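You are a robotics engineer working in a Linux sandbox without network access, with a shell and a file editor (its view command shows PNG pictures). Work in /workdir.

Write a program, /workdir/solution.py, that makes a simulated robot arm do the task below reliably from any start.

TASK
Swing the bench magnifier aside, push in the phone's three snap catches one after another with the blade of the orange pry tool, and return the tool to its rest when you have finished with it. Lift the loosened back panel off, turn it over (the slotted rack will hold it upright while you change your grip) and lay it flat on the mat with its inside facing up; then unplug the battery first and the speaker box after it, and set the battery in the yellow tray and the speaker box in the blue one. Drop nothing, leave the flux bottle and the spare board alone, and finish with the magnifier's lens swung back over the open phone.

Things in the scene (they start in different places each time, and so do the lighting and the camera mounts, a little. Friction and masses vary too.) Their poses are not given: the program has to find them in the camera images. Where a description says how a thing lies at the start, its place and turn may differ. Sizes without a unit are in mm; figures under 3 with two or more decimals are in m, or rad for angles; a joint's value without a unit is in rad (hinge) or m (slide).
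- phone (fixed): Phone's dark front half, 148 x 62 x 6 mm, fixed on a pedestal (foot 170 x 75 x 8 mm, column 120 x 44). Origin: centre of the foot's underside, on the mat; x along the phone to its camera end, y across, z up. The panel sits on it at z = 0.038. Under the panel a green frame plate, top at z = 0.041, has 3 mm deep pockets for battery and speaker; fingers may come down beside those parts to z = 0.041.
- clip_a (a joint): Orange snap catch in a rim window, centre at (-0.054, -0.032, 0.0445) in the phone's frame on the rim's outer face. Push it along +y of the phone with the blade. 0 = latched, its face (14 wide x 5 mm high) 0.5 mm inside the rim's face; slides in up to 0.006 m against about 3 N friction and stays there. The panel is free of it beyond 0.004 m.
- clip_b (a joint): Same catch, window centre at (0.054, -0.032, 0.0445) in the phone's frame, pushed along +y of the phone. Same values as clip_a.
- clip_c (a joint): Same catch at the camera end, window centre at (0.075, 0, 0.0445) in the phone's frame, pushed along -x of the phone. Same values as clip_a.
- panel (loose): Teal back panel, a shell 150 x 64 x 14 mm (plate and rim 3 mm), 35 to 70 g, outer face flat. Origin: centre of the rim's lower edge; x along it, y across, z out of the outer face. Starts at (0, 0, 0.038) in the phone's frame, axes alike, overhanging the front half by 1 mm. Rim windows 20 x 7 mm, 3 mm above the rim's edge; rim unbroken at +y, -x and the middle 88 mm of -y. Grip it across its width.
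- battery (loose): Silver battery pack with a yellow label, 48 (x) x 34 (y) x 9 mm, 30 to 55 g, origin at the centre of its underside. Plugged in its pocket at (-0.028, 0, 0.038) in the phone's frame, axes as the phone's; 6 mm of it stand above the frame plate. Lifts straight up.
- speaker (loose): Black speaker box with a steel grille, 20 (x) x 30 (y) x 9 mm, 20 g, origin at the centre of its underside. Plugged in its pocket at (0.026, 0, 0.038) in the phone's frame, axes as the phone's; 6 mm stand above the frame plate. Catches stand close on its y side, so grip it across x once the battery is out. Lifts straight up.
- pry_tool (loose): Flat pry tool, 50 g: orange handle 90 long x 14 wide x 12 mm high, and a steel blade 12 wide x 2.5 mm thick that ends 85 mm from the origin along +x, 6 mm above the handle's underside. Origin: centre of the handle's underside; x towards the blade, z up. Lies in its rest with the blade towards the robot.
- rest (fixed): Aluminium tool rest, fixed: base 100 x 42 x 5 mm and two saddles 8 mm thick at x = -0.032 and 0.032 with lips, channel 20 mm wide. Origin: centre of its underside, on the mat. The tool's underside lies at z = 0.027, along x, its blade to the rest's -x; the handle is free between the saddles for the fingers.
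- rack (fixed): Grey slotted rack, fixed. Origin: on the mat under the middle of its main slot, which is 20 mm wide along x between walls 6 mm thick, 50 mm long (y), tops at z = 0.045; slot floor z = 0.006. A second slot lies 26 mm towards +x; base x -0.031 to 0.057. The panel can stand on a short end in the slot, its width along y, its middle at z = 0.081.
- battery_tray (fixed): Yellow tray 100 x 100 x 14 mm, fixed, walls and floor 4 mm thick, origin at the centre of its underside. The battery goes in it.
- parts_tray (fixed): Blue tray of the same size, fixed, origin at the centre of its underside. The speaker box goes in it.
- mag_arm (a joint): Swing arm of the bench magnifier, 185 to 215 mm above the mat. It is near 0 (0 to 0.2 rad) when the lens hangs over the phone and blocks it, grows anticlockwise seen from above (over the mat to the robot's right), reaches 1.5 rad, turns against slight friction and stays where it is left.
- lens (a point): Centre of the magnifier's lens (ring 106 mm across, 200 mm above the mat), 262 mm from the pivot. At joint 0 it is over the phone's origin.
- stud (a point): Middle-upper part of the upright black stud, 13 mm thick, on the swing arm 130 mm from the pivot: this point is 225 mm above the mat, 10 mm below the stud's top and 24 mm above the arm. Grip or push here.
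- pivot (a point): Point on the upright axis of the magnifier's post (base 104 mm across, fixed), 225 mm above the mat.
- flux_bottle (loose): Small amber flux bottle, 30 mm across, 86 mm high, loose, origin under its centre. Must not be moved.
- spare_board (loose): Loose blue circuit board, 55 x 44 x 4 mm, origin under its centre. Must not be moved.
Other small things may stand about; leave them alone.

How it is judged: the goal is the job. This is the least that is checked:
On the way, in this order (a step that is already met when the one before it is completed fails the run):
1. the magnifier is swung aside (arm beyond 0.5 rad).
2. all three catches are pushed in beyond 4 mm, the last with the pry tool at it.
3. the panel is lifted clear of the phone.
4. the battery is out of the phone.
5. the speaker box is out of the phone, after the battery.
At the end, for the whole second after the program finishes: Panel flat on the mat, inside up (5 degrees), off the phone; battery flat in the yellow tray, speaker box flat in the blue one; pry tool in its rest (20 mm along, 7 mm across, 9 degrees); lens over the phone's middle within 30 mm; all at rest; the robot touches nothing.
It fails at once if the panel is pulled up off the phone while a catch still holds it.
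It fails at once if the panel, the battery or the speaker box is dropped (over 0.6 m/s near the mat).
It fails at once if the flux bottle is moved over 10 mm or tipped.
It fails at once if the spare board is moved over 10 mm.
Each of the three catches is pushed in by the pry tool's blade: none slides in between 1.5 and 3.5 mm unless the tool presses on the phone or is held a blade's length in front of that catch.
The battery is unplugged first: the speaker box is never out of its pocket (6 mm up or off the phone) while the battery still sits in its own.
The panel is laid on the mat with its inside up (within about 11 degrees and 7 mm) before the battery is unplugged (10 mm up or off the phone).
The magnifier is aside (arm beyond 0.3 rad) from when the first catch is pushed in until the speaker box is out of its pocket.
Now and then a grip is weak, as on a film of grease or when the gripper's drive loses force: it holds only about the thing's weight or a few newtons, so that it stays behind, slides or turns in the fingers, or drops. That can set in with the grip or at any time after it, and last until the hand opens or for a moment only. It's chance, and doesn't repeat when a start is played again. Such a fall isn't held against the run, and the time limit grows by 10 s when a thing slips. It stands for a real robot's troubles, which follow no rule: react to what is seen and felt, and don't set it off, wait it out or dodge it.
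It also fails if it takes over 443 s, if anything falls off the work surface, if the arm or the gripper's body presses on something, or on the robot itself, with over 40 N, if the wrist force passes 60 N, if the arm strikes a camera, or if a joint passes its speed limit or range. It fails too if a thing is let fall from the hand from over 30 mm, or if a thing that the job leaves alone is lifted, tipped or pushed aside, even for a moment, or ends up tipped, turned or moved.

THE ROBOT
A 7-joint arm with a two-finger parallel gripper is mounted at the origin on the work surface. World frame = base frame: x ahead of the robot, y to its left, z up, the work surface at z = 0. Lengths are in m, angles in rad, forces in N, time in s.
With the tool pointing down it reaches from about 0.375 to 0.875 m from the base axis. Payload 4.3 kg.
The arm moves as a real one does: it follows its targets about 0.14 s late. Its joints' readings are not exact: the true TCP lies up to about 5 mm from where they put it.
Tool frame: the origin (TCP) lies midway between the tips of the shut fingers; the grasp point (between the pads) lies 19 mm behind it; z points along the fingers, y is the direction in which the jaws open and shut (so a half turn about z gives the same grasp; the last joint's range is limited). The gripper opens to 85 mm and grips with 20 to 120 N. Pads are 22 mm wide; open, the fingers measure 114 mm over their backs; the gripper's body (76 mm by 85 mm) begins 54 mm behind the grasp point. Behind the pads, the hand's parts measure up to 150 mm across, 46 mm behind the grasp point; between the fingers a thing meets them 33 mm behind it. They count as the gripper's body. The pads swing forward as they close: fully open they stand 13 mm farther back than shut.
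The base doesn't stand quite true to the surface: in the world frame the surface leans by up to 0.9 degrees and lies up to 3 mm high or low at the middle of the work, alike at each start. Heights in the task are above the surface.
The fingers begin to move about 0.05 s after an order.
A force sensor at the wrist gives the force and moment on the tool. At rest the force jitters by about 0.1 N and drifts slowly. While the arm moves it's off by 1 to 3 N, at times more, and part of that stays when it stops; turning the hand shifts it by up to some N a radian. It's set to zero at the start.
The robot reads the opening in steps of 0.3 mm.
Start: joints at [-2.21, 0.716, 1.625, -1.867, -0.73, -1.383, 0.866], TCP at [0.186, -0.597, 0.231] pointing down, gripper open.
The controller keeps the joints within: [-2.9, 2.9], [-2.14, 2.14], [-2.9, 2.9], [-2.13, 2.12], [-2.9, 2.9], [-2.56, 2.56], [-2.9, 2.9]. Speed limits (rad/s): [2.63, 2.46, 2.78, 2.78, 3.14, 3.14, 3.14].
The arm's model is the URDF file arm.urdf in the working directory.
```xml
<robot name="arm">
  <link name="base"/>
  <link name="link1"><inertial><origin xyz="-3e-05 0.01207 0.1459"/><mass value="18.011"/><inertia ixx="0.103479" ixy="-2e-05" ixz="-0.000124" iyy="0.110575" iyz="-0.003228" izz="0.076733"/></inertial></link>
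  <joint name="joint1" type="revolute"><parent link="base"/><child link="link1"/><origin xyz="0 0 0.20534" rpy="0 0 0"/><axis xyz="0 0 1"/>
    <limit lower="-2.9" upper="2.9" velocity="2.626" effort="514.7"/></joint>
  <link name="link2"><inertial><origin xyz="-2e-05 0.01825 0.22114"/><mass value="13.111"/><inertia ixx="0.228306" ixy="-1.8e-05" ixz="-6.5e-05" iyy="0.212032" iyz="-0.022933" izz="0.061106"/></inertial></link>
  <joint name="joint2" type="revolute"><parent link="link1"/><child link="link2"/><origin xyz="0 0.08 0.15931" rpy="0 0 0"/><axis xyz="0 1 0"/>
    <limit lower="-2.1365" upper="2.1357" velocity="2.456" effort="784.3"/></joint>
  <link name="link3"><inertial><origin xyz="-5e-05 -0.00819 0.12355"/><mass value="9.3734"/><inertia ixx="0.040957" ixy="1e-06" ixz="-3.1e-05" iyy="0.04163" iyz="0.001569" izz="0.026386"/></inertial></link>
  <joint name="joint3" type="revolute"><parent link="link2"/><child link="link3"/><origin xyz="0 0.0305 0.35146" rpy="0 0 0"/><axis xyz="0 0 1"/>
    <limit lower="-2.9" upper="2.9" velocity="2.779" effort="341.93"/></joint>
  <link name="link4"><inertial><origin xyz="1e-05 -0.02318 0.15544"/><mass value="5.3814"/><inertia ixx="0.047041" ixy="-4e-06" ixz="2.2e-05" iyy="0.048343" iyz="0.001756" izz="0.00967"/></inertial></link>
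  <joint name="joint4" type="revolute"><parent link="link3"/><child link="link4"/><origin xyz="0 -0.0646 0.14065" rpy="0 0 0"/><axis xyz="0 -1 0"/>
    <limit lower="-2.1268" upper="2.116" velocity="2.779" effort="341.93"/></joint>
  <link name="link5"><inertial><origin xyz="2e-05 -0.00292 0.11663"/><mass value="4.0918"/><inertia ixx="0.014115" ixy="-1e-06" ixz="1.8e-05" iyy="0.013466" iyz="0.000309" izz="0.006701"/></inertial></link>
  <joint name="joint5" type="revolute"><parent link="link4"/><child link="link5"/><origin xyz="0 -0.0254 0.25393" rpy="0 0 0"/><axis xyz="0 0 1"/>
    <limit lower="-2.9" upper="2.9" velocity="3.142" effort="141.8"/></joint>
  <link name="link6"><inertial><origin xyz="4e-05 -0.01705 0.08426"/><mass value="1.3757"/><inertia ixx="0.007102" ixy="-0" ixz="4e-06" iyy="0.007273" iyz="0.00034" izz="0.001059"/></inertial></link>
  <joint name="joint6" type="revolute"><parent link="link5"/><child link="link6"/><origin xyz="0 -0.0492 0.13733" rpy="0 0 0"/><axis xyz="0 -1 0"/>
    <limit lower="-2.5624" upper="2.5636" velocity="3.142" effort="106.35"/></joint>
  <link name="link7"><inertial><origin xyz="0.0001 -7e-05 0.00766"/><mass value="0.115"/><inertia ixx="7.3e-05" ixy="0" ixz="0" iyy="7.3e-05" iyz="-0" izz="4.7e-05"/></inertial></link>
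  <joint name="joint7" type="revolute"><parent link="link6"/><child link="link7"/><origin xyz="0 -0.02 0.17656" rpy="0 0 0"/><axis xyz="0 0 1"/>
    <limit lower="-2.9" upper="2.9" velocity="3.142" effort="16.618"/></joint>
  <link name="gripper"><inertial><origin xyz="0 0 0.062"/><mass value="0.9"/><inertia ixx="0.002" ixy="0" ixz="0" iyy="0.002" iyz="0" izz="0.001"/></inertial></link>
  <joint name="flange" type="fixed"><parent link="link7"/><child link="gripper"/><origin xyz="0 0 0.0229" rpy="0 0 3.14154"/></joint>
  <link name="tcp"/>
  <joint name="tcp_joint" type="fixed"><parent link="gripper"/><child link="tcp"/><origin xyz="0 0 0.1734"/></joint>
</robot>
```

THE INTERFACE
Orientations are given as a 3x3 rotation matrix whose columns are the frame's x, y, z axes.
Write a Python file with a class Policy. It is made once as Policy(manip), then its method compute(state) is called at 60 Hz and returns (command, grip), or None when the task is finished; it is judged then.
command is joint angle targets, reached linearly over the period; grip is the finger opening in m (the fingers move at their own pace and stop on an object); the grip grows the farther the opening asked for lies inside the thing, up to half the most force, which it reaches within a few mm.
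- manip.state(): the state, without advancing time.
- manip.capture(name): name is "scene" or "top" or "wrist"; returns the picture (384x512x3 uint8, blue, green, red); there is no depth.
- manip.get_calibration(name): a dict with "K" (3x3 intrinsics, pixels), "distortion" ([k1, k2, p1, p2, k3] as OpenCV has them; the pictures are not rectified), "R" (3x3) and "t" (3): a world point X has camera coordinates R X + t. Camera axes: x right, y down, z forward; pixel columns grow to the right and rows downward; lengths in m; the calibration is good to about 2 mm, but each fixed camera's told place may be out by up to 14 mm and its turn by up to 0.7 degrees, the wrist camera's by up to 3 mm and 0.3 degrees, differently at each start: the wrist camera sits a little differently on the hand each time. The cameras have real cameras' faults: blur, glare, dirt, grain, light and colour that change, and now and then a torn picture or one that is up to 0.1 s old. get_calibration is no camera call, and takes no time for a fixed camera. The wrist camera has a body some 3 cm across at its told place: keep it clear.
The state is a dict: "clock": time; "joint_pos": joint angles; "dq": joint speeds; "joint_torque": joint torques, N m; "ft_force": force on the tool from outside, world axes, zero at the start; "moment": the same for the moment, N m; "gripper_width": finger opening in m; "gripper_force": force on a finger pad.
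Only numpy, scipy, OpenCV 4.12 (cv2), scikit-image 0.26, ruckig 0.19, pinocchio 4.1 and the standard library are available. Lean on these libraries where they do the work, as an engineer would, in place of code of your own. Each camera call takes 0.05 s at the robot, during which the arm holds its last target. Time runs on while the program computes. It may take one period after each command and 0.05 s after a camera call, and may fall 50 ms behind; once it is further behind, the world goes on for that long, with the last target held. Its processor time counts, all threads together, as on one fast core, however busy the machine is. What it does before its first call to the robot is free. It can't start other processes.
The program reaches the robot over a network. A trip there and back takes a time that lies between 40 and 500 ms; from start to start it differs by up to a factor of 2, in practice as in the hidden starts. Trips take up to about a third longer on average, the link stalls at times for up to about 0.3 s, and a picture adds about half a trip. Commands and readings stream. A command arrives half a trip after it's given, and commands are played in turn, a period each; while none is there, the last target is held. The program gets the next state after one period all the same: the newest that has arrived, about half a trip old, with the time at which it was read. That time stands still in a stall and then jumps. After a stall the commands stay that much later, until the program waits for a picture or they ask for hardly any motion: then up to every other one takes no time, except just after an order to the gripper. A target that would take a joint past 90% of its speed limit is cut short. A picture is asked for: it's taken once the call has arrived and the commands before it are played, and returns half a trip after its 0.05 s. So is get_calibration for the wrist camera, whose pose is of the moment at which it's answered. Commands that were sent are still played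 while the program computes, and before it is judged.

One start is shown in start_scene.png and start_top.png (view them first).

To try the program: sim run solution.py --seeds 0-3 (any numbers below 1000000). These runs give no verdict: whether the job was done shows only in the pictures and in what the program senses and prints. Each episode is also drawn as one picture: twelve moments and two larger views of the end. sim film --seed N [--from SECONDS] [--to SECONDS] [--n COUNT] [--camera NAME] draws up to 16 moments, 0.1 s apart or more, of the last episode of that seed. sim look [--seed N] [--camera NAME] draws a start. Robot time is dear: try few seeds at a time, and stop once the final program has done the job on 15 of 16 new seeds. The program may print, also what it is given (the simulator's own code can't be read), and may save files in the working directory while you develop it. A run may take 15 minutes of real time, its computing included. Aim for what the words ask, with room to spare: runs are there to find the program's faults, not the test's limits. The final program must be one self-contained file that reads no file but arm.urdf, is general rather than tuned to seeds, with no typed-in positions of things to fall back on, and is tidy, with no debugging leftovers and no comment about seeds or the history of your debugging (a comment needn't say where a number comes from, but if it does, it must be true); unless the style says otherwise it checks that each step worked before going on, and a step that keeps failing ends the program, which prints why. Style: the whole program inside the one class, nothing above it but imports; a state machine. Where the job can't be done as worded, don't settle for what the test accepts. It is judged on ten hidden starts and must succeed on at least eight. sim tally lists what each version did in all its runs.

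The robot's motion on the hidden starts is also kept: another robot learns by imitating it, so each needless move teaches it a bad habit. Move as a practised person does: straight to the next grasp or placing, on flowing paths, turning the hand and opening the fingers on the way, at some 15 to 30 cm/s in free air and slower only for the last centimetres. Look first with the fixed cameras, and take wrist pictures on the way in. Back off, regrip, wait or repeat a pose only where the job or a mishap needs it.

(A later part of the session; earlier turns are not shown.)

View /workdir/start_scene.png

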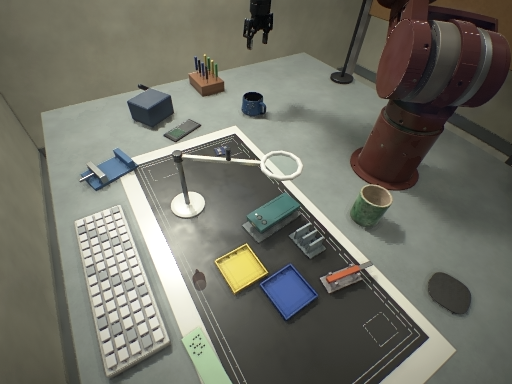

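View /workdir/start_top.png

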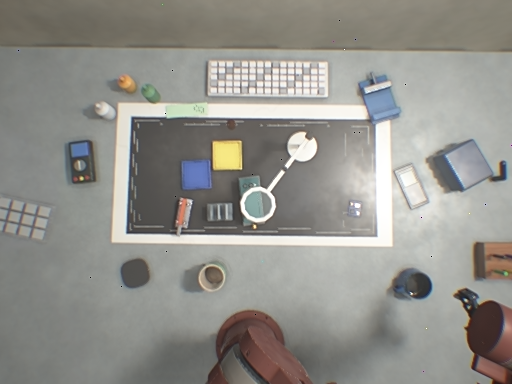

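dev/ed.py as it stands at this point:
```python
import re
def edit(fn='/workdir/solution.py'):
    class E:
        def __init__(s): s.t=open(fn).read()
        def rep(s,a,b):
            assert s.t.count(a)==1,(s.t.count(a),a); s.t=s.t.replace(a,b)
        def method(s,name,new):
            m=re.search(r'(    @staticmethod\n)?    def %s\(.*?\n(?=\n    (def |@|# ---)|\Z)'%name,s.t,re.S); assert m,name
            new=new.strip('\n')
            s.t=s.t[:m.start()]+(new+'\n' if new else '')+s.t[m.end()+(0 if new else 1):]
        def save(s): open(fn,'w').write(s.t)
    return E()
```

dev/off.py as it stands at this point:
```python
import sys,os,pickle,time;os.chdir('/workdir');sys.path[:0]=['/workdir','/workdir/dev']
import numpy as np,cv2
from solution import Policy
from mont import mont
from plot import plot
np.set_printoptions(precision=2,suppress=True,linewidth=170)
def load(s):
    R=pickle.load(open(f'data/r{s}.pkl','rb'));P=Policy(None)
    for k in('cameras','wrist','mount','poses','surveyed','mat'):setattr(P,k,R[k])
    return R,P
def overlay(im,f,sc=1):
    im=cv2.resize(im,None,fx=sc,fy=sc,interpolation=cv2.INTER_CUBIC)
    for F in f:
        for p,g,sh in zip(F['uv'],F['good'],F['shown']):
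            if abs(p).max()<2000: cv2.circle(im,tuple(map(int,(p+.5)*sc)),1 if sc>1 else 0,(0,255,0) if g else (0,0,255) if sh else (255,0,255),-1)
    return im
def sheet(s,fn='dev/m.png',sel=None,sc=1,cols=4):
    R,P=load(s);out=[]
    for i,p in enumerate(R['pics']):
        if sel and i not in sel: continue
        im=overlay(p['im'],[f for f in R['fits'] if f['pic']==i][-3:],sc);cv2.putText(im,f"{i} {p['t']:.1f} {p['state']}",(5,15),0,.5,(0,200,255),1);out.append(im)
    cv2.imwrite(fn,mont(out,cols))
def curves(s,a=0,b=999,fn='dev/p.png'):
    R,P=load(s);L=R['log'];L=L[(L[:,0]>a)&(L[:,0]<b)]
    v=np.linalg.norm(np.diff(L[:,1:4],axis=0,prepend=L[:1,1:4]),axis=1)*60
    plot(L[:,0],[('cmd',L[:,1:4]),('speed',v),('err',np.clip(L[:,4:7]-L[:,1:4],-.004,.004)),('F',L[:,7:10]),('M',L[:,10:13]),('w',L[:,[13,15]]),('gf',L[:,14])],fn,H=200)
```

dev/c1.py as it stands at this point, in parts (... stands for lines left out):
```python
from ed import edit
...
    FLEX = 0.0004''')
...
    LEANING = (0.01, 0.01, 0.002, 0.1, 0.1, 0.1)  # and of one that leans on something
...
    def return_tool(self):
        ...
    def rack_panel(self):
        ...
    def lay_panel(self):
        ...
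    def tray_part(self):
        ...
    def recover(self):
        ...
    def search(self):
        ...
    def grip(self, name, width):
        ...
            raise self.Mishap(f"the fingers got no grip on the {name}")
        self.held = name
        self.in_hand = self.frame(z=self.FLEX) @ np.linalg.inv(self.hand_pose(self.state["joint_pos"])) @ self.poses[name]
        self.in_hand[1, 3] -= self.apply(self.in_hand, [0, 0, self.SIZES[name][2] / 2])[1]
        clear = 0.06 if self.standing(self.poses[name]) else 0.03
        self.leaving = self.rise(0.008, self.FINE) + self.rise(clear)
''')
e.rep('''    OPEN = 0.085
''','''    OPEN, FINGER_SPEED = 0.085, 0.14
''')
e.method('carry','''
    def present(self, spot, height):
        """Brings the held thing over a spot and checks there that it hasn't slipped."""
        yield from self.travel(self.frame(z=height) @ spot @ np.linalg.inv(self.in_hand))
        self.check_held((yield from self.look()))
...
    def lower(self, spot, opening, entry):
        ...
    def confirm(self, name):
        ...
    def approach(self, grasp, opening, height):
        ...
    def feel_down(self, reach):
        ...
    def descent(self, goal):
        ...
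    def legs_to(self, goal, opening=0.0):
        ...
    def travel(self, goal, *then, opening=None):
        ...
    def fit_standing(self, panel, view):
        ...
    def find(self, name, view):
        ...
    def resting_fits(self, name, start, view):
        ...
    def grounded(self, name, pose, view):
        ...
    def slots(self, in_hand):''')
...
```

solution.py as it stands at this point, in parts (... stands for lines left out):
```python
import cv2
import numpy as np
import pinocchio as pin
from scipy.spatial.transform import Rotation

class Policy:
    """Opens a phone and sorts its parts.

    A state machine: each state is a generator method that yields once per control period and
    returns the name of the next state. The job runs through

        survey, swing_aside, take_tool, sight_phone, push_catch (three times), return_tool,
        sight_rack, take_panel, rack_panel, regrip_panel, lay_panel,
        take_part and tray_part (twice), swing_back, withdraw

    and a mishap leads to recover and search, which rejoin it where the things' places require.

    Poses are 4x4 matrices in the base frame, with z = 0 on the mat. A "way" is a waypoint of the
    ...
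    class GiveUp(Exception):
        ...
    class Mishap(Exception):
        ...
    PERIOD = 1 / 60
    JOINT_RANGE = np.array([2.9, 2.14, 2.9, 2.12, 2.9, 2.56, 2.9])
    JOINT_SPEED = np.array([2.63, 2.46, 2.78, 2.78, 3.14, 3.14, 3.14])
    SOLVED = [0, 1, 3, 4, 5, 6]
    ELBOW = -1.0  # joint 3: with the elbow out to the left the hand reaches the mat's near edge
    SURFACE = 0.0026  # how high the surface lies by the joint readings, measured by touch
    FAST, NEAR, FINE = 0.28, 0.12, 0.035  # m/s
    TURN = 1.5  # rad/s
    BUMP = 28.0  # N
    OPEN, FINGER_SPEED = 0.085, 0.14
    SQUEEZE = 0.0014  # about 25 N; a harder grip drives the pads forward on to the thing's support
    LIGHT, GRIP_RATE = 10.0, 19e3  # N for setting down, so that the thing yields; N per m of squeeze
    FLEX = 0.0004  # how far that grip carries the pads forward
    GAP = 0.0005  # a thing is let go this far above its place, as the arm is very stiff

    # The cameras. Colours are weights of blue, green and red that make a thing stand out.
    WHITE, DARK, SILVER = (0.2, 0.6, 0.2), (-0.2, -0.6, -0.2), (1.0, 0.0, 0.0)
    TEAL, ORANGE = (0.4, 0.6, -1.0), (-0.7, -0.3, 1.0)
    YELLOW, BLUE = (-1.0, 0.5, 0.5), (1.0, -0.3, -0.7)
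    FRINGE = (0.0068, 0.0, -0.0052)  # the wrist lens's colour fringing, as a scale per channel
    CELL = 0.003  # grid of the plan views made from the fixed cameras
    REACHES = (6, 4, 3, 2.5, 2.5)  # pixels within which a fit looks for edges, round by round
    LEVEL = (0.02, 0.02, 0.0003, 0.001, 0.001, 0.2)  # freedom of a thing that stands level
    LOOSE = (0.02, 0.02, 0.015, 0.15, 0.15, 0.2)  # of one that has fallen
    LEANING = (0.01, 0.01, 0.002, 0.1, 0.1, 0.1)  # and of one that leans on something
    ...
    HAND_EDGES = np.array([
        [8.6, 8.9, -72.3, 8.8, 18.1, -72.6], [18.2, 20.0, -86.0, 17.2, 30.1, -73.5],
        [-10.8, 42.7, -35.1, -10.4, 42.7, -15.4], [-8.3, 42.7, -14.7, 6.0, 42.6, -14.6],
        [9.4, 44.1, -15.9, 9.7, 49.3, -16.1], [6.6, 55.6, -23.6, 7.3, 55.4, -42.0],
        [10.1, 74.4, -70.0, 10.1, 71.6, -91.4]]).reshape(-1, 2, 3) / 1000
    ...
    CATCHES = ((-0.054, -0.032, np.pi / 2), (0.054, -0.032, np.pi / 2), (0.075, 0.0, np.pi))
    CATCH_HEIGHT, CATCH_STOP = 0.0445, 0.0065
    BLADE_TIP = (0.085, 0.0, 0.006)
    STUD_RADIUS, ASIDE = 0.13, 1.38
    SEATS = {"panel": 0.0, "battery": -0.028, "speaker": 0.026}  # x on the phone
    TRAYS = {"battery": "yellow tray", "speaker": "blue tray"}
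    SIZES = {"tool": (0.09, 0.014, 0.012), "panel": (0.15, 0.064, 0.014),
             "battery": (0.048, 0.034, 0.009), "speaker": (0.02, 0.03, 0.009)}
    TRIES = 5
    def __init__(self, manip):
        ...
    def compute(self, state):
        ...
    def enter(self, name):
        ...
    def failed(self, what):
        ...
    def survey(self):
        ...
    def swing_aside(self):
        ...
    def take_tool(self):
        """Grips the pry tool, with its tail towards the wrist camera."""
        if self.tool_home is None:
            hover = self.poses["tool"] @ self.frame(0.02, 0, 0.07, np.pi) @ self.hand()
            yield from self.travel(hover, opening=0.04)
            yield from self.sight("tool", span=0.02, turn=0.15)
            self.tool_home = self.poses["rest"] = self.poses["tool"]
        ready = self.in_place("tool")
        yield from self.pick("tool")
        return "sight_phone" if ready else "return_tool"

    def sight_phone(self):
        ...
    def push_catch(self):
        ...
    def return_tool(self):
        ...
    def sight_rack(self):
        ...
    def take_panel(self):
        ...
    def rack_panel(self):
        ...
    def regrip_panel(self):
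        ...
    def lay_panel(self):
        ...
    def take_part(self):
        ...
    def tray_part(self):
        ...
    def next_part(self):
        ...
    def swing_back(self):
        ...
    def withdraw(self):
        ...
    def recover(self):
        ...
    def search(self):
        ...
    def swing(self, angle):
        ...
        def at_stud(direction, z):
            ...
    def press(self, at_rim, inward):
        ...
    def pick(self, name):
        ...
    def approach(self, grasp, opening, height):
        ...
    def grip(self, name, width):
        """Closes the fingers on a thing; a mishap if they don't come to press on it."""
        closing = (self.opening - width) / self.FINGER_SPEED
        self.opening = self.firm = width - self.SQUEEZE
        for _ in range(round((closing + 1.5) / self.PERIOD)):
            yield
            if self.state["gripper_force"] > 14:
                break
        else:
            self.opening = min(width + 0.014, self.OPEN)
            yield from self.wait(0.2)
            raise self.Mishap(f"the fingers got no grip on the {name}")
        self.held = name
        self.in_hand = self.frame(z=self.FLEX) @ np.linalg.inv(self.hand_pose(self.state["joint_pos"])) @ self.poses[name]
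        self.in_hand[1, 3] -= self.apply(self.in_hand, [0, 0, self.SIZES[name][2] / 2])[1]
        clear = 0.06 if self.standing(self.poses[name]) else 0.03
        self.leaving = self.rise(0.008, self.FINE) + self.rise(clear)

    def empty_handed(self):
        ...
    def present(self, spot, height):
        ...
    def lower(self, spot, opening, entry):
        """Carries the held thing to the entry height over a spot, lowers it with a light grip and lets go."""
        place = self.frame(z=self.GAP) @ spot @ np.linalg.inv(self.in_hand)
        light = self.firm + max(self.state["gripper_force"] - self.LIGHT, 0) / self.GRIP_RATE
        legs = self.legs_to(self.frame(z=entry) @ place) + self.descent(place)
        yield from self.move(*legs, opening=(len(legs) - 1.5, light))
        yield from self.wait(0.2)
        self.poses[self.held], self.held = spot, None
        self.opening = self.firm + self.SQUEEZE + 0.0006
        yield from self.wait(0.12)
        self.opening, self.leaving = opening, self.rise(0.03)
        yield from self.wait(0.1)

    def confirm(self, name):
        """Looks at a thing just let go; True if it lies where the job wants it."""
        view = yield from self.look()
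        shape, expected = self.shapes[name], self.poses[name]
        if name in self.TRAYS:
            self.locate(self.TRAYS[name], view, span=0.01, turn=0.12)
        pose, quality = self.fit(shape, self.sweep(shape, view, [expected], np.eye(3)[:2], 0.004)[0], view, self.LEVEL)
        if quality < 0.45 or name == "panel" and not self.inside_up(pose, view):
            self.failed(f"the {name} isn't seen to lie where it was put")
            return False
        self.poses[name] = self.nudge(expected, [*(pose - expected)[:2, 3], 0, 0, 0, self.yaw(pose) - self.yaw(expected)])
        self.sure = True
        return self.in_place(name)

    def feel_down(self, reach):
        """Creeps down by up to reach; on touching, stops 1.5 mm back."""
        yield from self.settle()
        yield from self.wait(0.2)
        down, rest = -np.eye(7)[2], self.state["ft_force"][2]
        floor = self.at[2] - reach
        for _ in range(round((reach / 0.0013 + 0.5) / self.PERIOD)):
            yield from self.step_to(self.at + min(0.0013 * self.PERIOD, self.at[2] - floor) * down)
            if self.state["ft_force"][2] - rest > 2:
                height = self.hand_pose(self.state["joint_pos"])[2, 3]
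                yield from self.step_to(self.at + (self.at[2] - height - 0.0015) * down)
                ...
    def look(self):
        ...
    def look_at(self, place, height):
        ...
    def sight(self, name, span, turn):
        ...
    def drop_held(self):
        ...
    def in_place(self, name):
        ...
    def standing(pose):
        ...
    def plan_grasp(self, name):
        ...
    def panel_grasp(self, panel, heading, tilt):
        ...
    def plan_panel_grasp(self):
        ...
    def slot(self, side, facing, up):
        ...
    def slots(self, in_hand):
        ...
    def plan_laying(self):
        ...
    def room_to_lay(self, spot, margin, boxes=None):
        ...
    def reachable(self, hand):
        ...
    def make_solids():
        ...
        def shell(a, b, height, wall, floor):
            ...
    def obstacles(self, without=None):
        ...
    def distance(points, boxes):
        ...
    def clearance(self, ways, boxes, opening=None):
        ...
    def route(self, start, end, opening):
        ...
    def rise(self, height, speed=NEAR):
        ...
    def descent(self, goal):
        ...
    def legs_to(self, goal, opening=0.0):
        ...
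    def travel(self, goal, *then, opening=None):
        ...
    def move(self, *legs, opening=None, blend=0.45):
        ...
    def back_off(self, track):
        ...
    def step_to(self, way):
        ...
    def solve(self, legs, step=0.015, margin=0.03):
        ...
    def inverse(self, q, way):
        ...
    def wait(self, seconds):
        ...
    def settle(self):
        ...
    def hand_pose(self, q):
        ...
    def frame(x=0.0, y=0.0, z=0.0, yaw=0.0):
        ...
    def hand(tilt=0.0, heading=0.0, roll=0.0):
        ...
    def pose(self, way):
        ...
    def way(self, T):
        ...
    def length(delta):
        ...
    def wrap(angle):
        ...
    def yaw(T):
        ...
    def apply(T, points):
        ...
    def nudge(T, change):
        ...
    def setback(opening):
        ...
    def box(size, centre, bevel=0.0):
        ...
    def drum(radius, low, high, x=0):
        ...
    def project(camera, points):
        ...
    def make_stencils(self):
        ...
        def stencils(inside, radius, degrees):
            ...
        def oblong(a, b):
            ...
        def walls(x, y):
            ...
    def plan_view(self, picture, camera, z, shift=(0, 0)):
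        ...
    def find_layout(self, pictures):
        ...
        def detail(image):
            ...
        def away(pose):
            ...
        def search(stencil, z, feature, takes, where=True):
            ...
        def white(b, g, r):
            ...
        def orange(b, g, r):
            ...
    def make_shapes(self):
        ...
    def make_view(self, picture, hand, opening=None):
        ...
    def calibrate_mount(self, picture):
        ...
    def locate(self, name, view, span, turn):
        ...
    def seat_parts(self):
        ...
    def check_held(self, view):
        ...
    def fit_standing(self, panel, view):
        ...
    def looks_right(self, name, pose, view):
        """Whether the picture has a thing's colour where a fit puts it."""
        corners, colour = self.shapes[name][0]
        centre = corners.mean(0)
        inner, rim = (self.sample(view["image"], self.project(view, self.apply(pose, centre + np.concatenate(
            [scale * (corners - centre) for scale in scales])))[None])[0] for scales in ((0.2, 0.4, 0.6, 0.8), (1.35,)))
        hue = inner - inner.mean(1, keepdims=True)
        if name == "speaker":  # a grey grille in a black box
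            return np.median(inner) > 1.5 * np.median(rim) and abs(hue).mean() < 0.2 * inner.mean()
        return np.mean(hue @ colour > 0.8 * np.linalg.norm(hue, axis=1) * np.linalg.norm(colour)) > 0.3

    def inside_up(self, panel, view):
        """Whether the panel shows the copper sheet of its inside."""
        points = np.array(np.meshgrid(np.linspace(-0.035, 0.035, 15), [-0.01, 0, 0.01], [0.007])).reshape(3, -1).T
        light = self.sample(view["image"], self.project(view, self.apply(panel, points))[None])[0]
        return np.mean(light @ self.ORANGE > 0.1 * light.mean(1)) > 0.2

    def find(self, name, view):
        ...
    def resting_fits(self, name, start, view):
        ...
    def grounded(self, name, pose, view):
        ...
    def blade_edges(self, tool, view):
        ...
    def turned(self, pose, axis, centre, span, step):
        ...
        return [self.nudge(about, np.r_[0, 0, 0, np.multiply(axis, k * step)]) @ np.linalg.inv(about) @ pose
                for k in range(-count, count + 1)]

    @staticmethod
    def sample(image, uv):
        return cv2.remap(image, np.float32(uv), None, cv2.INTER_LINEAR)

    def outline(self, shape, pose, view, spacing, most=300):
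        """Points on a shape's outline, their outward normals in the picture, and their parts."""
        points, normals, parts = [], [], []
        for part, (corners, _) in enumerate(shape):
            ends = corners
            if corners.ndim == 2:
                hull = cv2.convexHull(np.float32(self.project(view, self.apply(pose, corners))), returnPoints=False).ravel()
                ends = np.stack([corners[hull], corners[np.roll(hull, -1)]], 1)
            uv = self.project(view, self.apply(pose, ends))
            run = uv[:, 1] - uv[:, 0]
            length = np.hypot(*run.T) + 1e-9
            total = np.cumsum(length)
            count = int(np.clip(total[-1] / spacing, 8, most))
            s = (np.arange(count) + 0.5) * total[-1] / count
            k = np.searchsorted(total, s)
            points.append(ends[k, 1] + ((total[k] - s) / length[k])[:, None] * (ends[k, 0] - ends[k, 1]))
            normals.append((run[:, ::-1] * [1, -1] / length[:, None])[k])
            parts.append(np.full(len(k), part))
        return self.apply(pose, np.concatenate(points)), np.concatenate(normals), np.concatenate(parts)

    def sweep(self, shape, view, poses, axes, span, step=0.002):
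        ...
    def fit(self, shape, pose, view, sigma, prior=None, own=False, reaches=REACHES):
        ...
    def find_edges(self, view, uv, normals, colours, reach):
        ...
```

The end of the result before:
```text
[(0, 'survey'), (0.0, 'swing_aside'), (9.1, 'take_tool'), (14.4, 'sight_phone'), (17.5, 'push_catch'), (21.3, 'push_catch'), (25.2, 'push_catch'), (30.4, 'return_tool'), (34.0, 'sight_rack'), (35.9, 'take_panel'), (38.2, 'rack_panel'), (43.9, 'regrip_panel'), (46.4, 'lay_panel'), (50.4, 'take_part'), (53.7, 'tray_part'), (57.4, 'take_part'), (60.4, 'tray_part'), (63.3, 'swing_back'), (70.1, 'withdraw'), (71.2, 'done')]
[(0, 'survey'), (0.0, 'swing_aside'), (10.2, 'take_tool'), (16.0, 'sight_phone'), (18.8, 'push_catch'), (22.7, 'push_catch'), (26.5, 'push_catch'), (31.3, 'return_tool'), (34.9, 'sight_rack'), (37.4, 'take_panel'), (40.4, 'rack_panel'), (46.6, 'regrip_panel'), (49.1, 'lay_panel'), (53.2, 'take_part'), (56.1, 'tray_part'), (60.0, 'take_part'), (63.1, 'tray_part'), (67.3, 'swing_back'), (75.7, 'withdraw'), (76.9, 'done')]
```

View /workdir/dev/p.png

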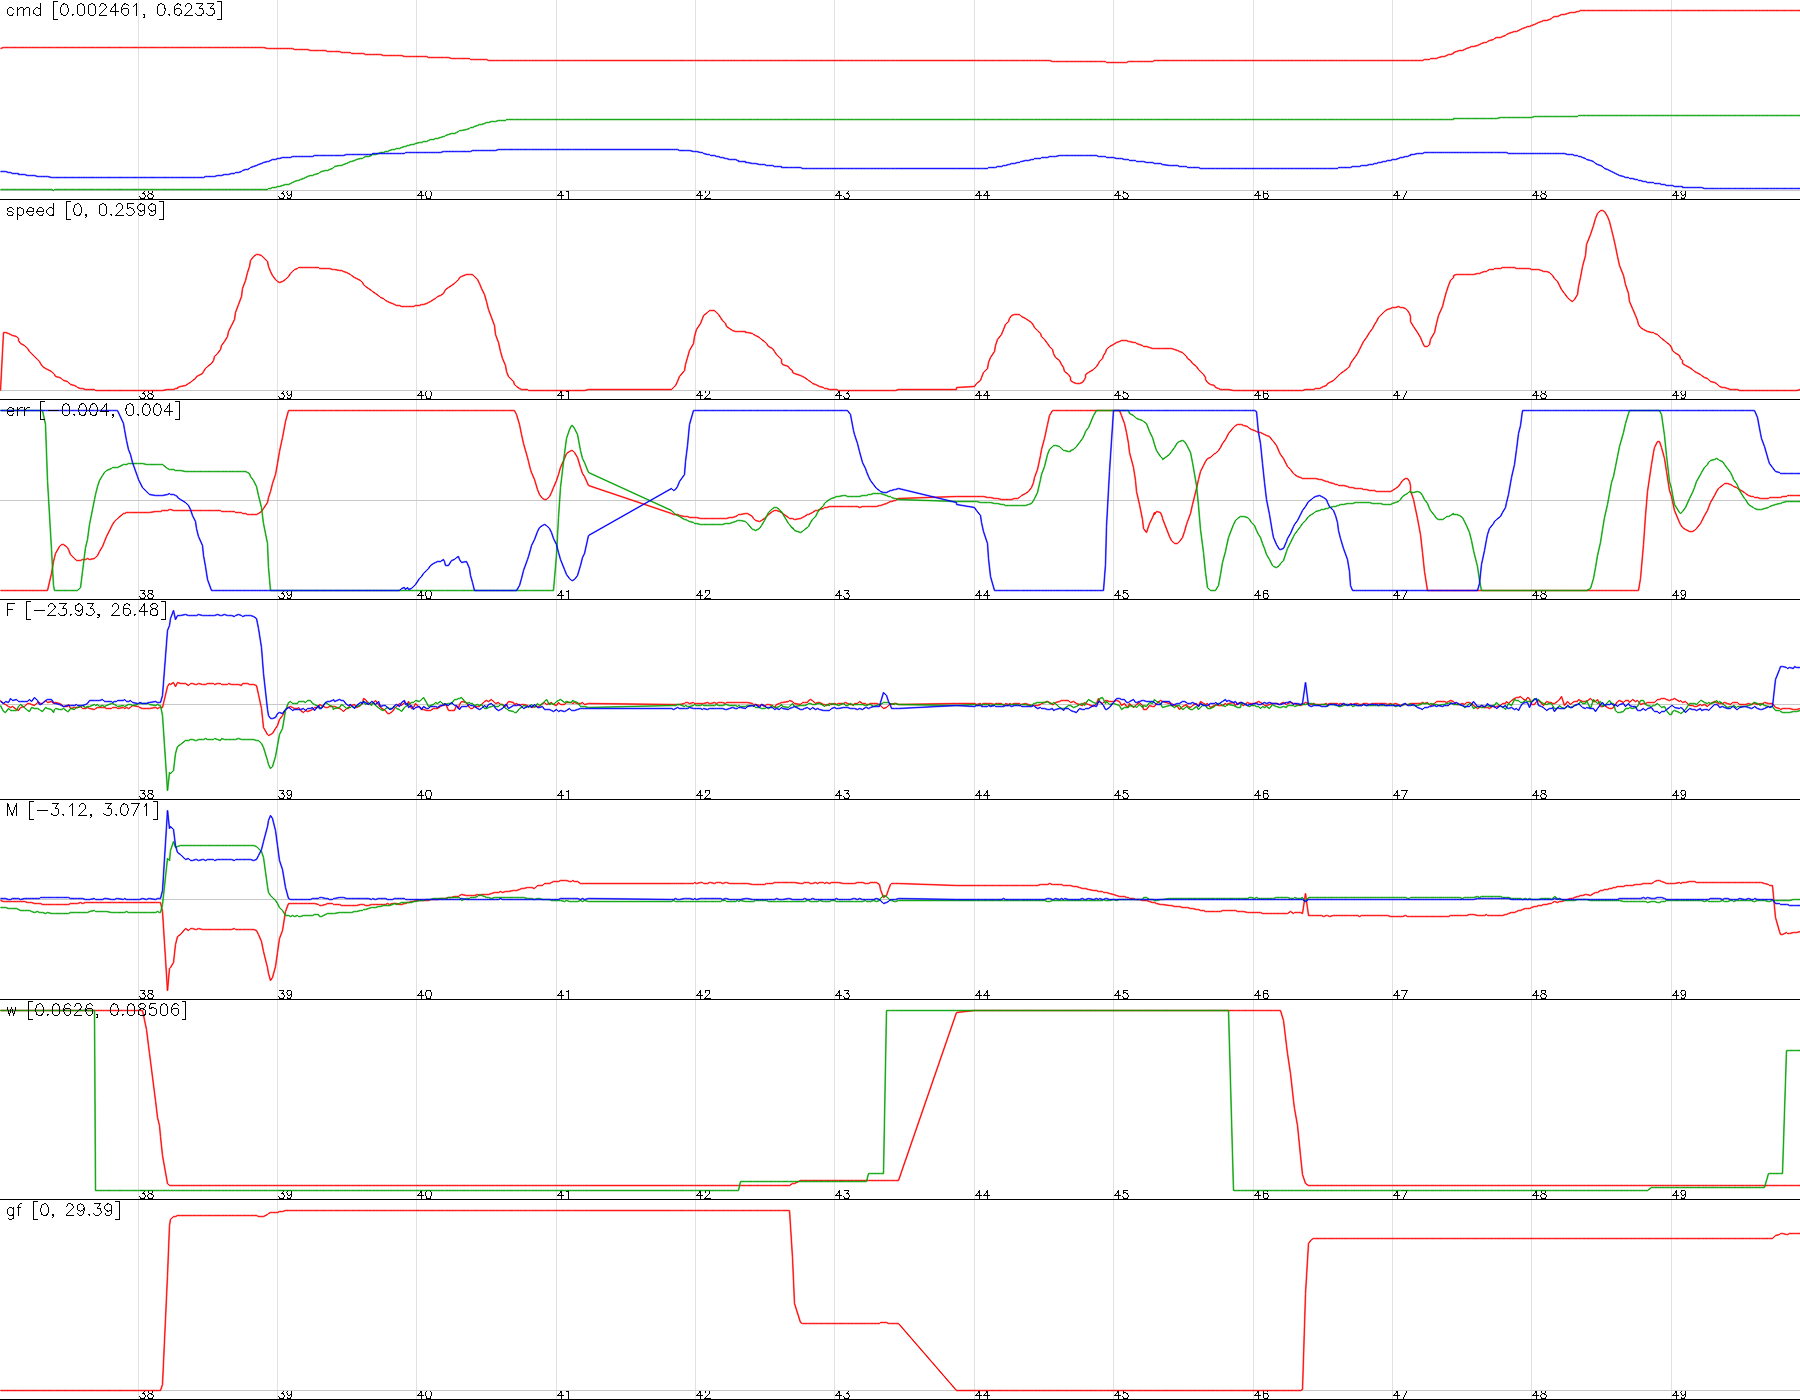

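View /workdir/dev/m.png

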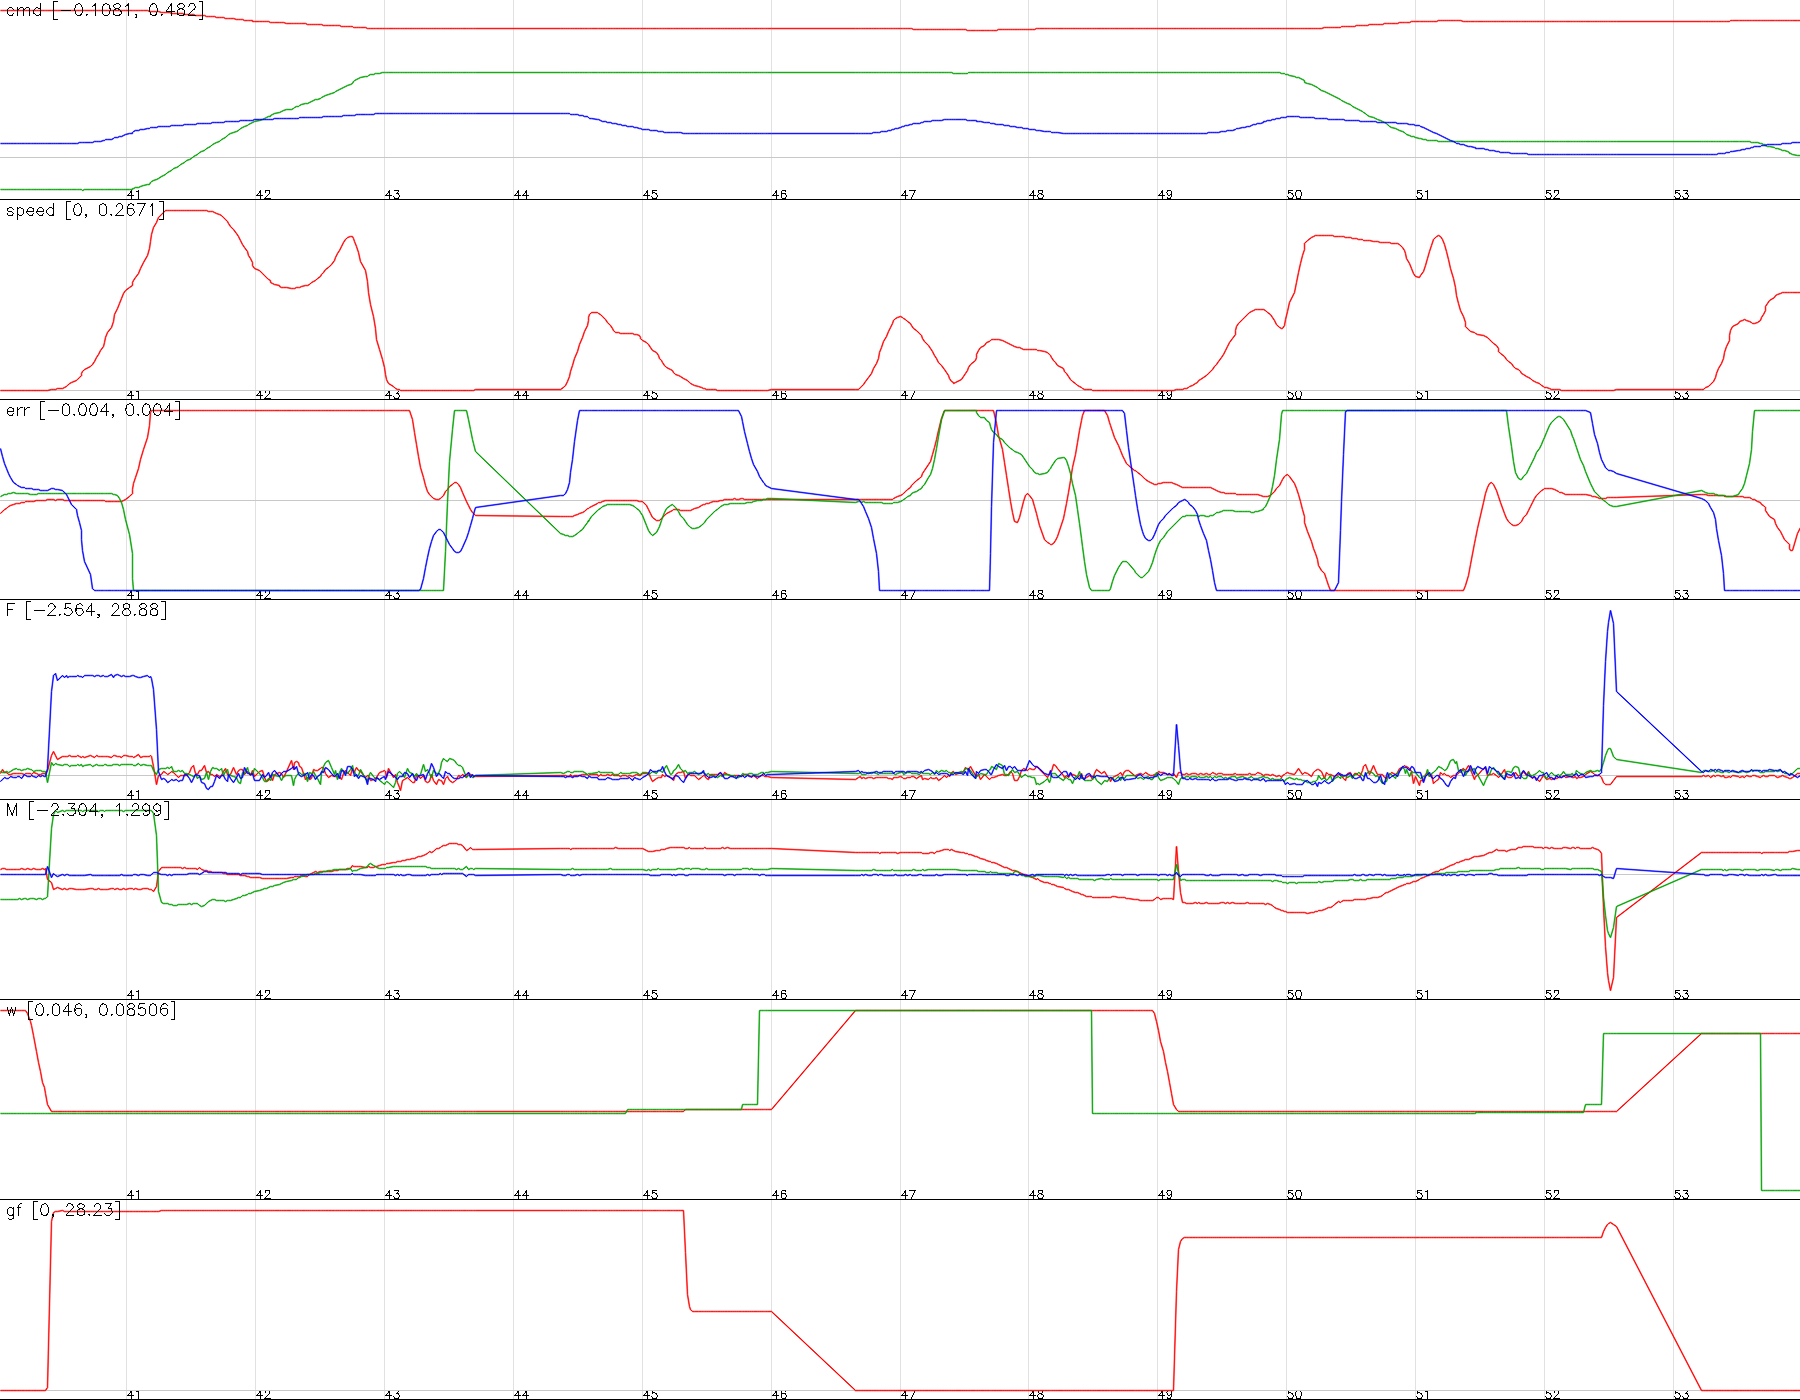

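```bash
cd /workdir/dev && python - <<'E'
from ed import edit
e=edit()
e.rep('''    LIGHT, GRIP_RATE = 10.0, 19e3  # N for setting down, so that the thing yields; N per m of squeeze
''','''    LIGHT = 0.0005  # the squeeze for setting down, at which a thing yields in the fingers
''')
e.rep('''        light = self.firm + max(self.state["gripper_force"] - self.LIGHT, 0) / self.GRIP_RATE
''','')
e.rep('opening=(len(legs) - 1.5, light))','opening=(len(legs) - 1.7, self.firm + self.SQUEEZE - self.LIGHT))')
e.rep('''        closing = (self.opening - width) / self.FINGER_SPEED
        self.opening = self.firm = width - self.SQUEEZE
        for _ in range(round((closing + 1.5) / self.PERIOD)):
            yield
''','''        self.firm = width - self.SQUEEZE
        for self.opening in self.firm + (self.opening - self.firm) * np.linspace(1, 0, 24) ** 2:
            yield
        for _ in range(round(1.2 / self.PERIOD)):
            yield
''')
e.rep('    OPEN, FINGER_SPEED = 0.085, 0.14\n','    OPEN = 0.085\n')
e.method('confirm','''
    def confirm(self, name):
        """Looks at a thing just let go; True if it lies where the job wants it."""
        view = yield from self.look()
        shape, expected = self.shapes[name], self.poses[name]
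        if name in self.TRAYS:
            self.locate(self.TRAYS[name], view, span=0.01, turn=0.12)
            light = self.light(view, expected, self.box(np.multiply(self.SIZES[name], (750, 850, 0)), (0, 0, 9)))
            seen = np.median(light @ self.shapes[self.TRAYS[name]][0][1] / light.mean(1)) < 0.25  # it hides the tray's colour
        else:
            pose, quality = self.fit(shape, self.sweep(shape, view, [expected], np.eye(3)[:2], 0.004)[0], view, self.LEVEL)
            seen = quality > 0.35 and self.looks_right(name, pose, view) and (name == "tool" or self.inside_up(pose, view))
            if seen:
                self.poses[name] = self.nudge(expected, [*(pose - expected)[:2, 3], 0, 0, 0, self.yaw(pose) - self.yaw(expected)])
        if not seen:
            self.failed(f"the {name} isn't seen to lie where it was put")
            return False
        self.sure = True
        return self.in_place(name)
''')
e.rep('''        inner, rim = (self.sample(view["image"], self.project(view, self.apply(pose, centre + np.concatenate(
            [scale * (corners - centre) for scale in scales])))[None])[0] for scales in ((0.2, 0.4, 0.6, 0.8), (1.35,)))
''','''        inner, rim = (self.light(view, pose, np.vstack([centre + scale * (corners - centre) for scale in scales]))
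                      for scales in ((0.2, 0.4, 0.6, 0.8), (1.35,)))
''')
e.rep('''self.sample(view["image"], self.project(view, self.apply(panel, points))[None])[0]''','self.light(view, panel, points)')
e.rep('''    def outline(self''','''    def light(self, view, pose, points):
        """The picture's colours at points of a thing."""
        return self.sample(view["image"], self.project(view, self.apply(pose, points))[None])[0] + 0.1

    def outline(self''')
e.save()
E
cat > t5.py <<'E'
from off import *
import sys
for s in map(int,sys.argv[1:]):
    R,P=load(s);o=[]
    for p in R['pics']:
        v=P.make_view(p['im'],p['hand'],p['opening'])
        if p['state']=='tray_part':
            n='battery' if p['poses']['speaker'][2,3]>0.03 else 'speaker'
            f=lambda T:np.median((l:=P.light(v,T,P.box(np.multiply(P.SIZES[n],(750,850,0)),(0,0,9))))@P.shapes[P.TRAYS[n]][0][1]/l.mean(1))
            l=P.light(v,P.frame(*(0.033*p['hand'][:3,0]))@p['poses'][n],[[0,0,0]])
            o.append((n,round(float(f(p['poses'][n])),2),round(float((l@P.shapes[P.TRAYS[n]][0][1])[0]/l.mean()),2)))
        if p['state']=='return_tool': o.append(P.looks_right('tool',p['poses']['tool'],v))
        if p['state']=='lay_panel': o.append((P.looks_right('panel',p['poses']['panel'],v),P.inside_up(p['poses']['panel'],v)))
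    print(s,o)
E
python t5.py 0 1 2 3;python -c "
from off import *
sheet(0)"
```

View /workdir/dev/m.png

```text
0 [np.True_, (np.True_, np.True_), ('battery', 0.11, 0.93), ('speaker', 0.16, 0.17)]
1 [np.True_, (np.True_, np.True_), ('battery', 0.03, 1.01), ('speaker', 0.55, 1.66)]
2 [np.True_, (np.True_, np.True_), ('battery', 0.06, 0.47), ('speaker', -0.04, 1.04)]
3 [np.True_, (np.True_, np.True_), ('battery', 0.09, 0.91), ('speaker', 0.34, 1.33)]
```

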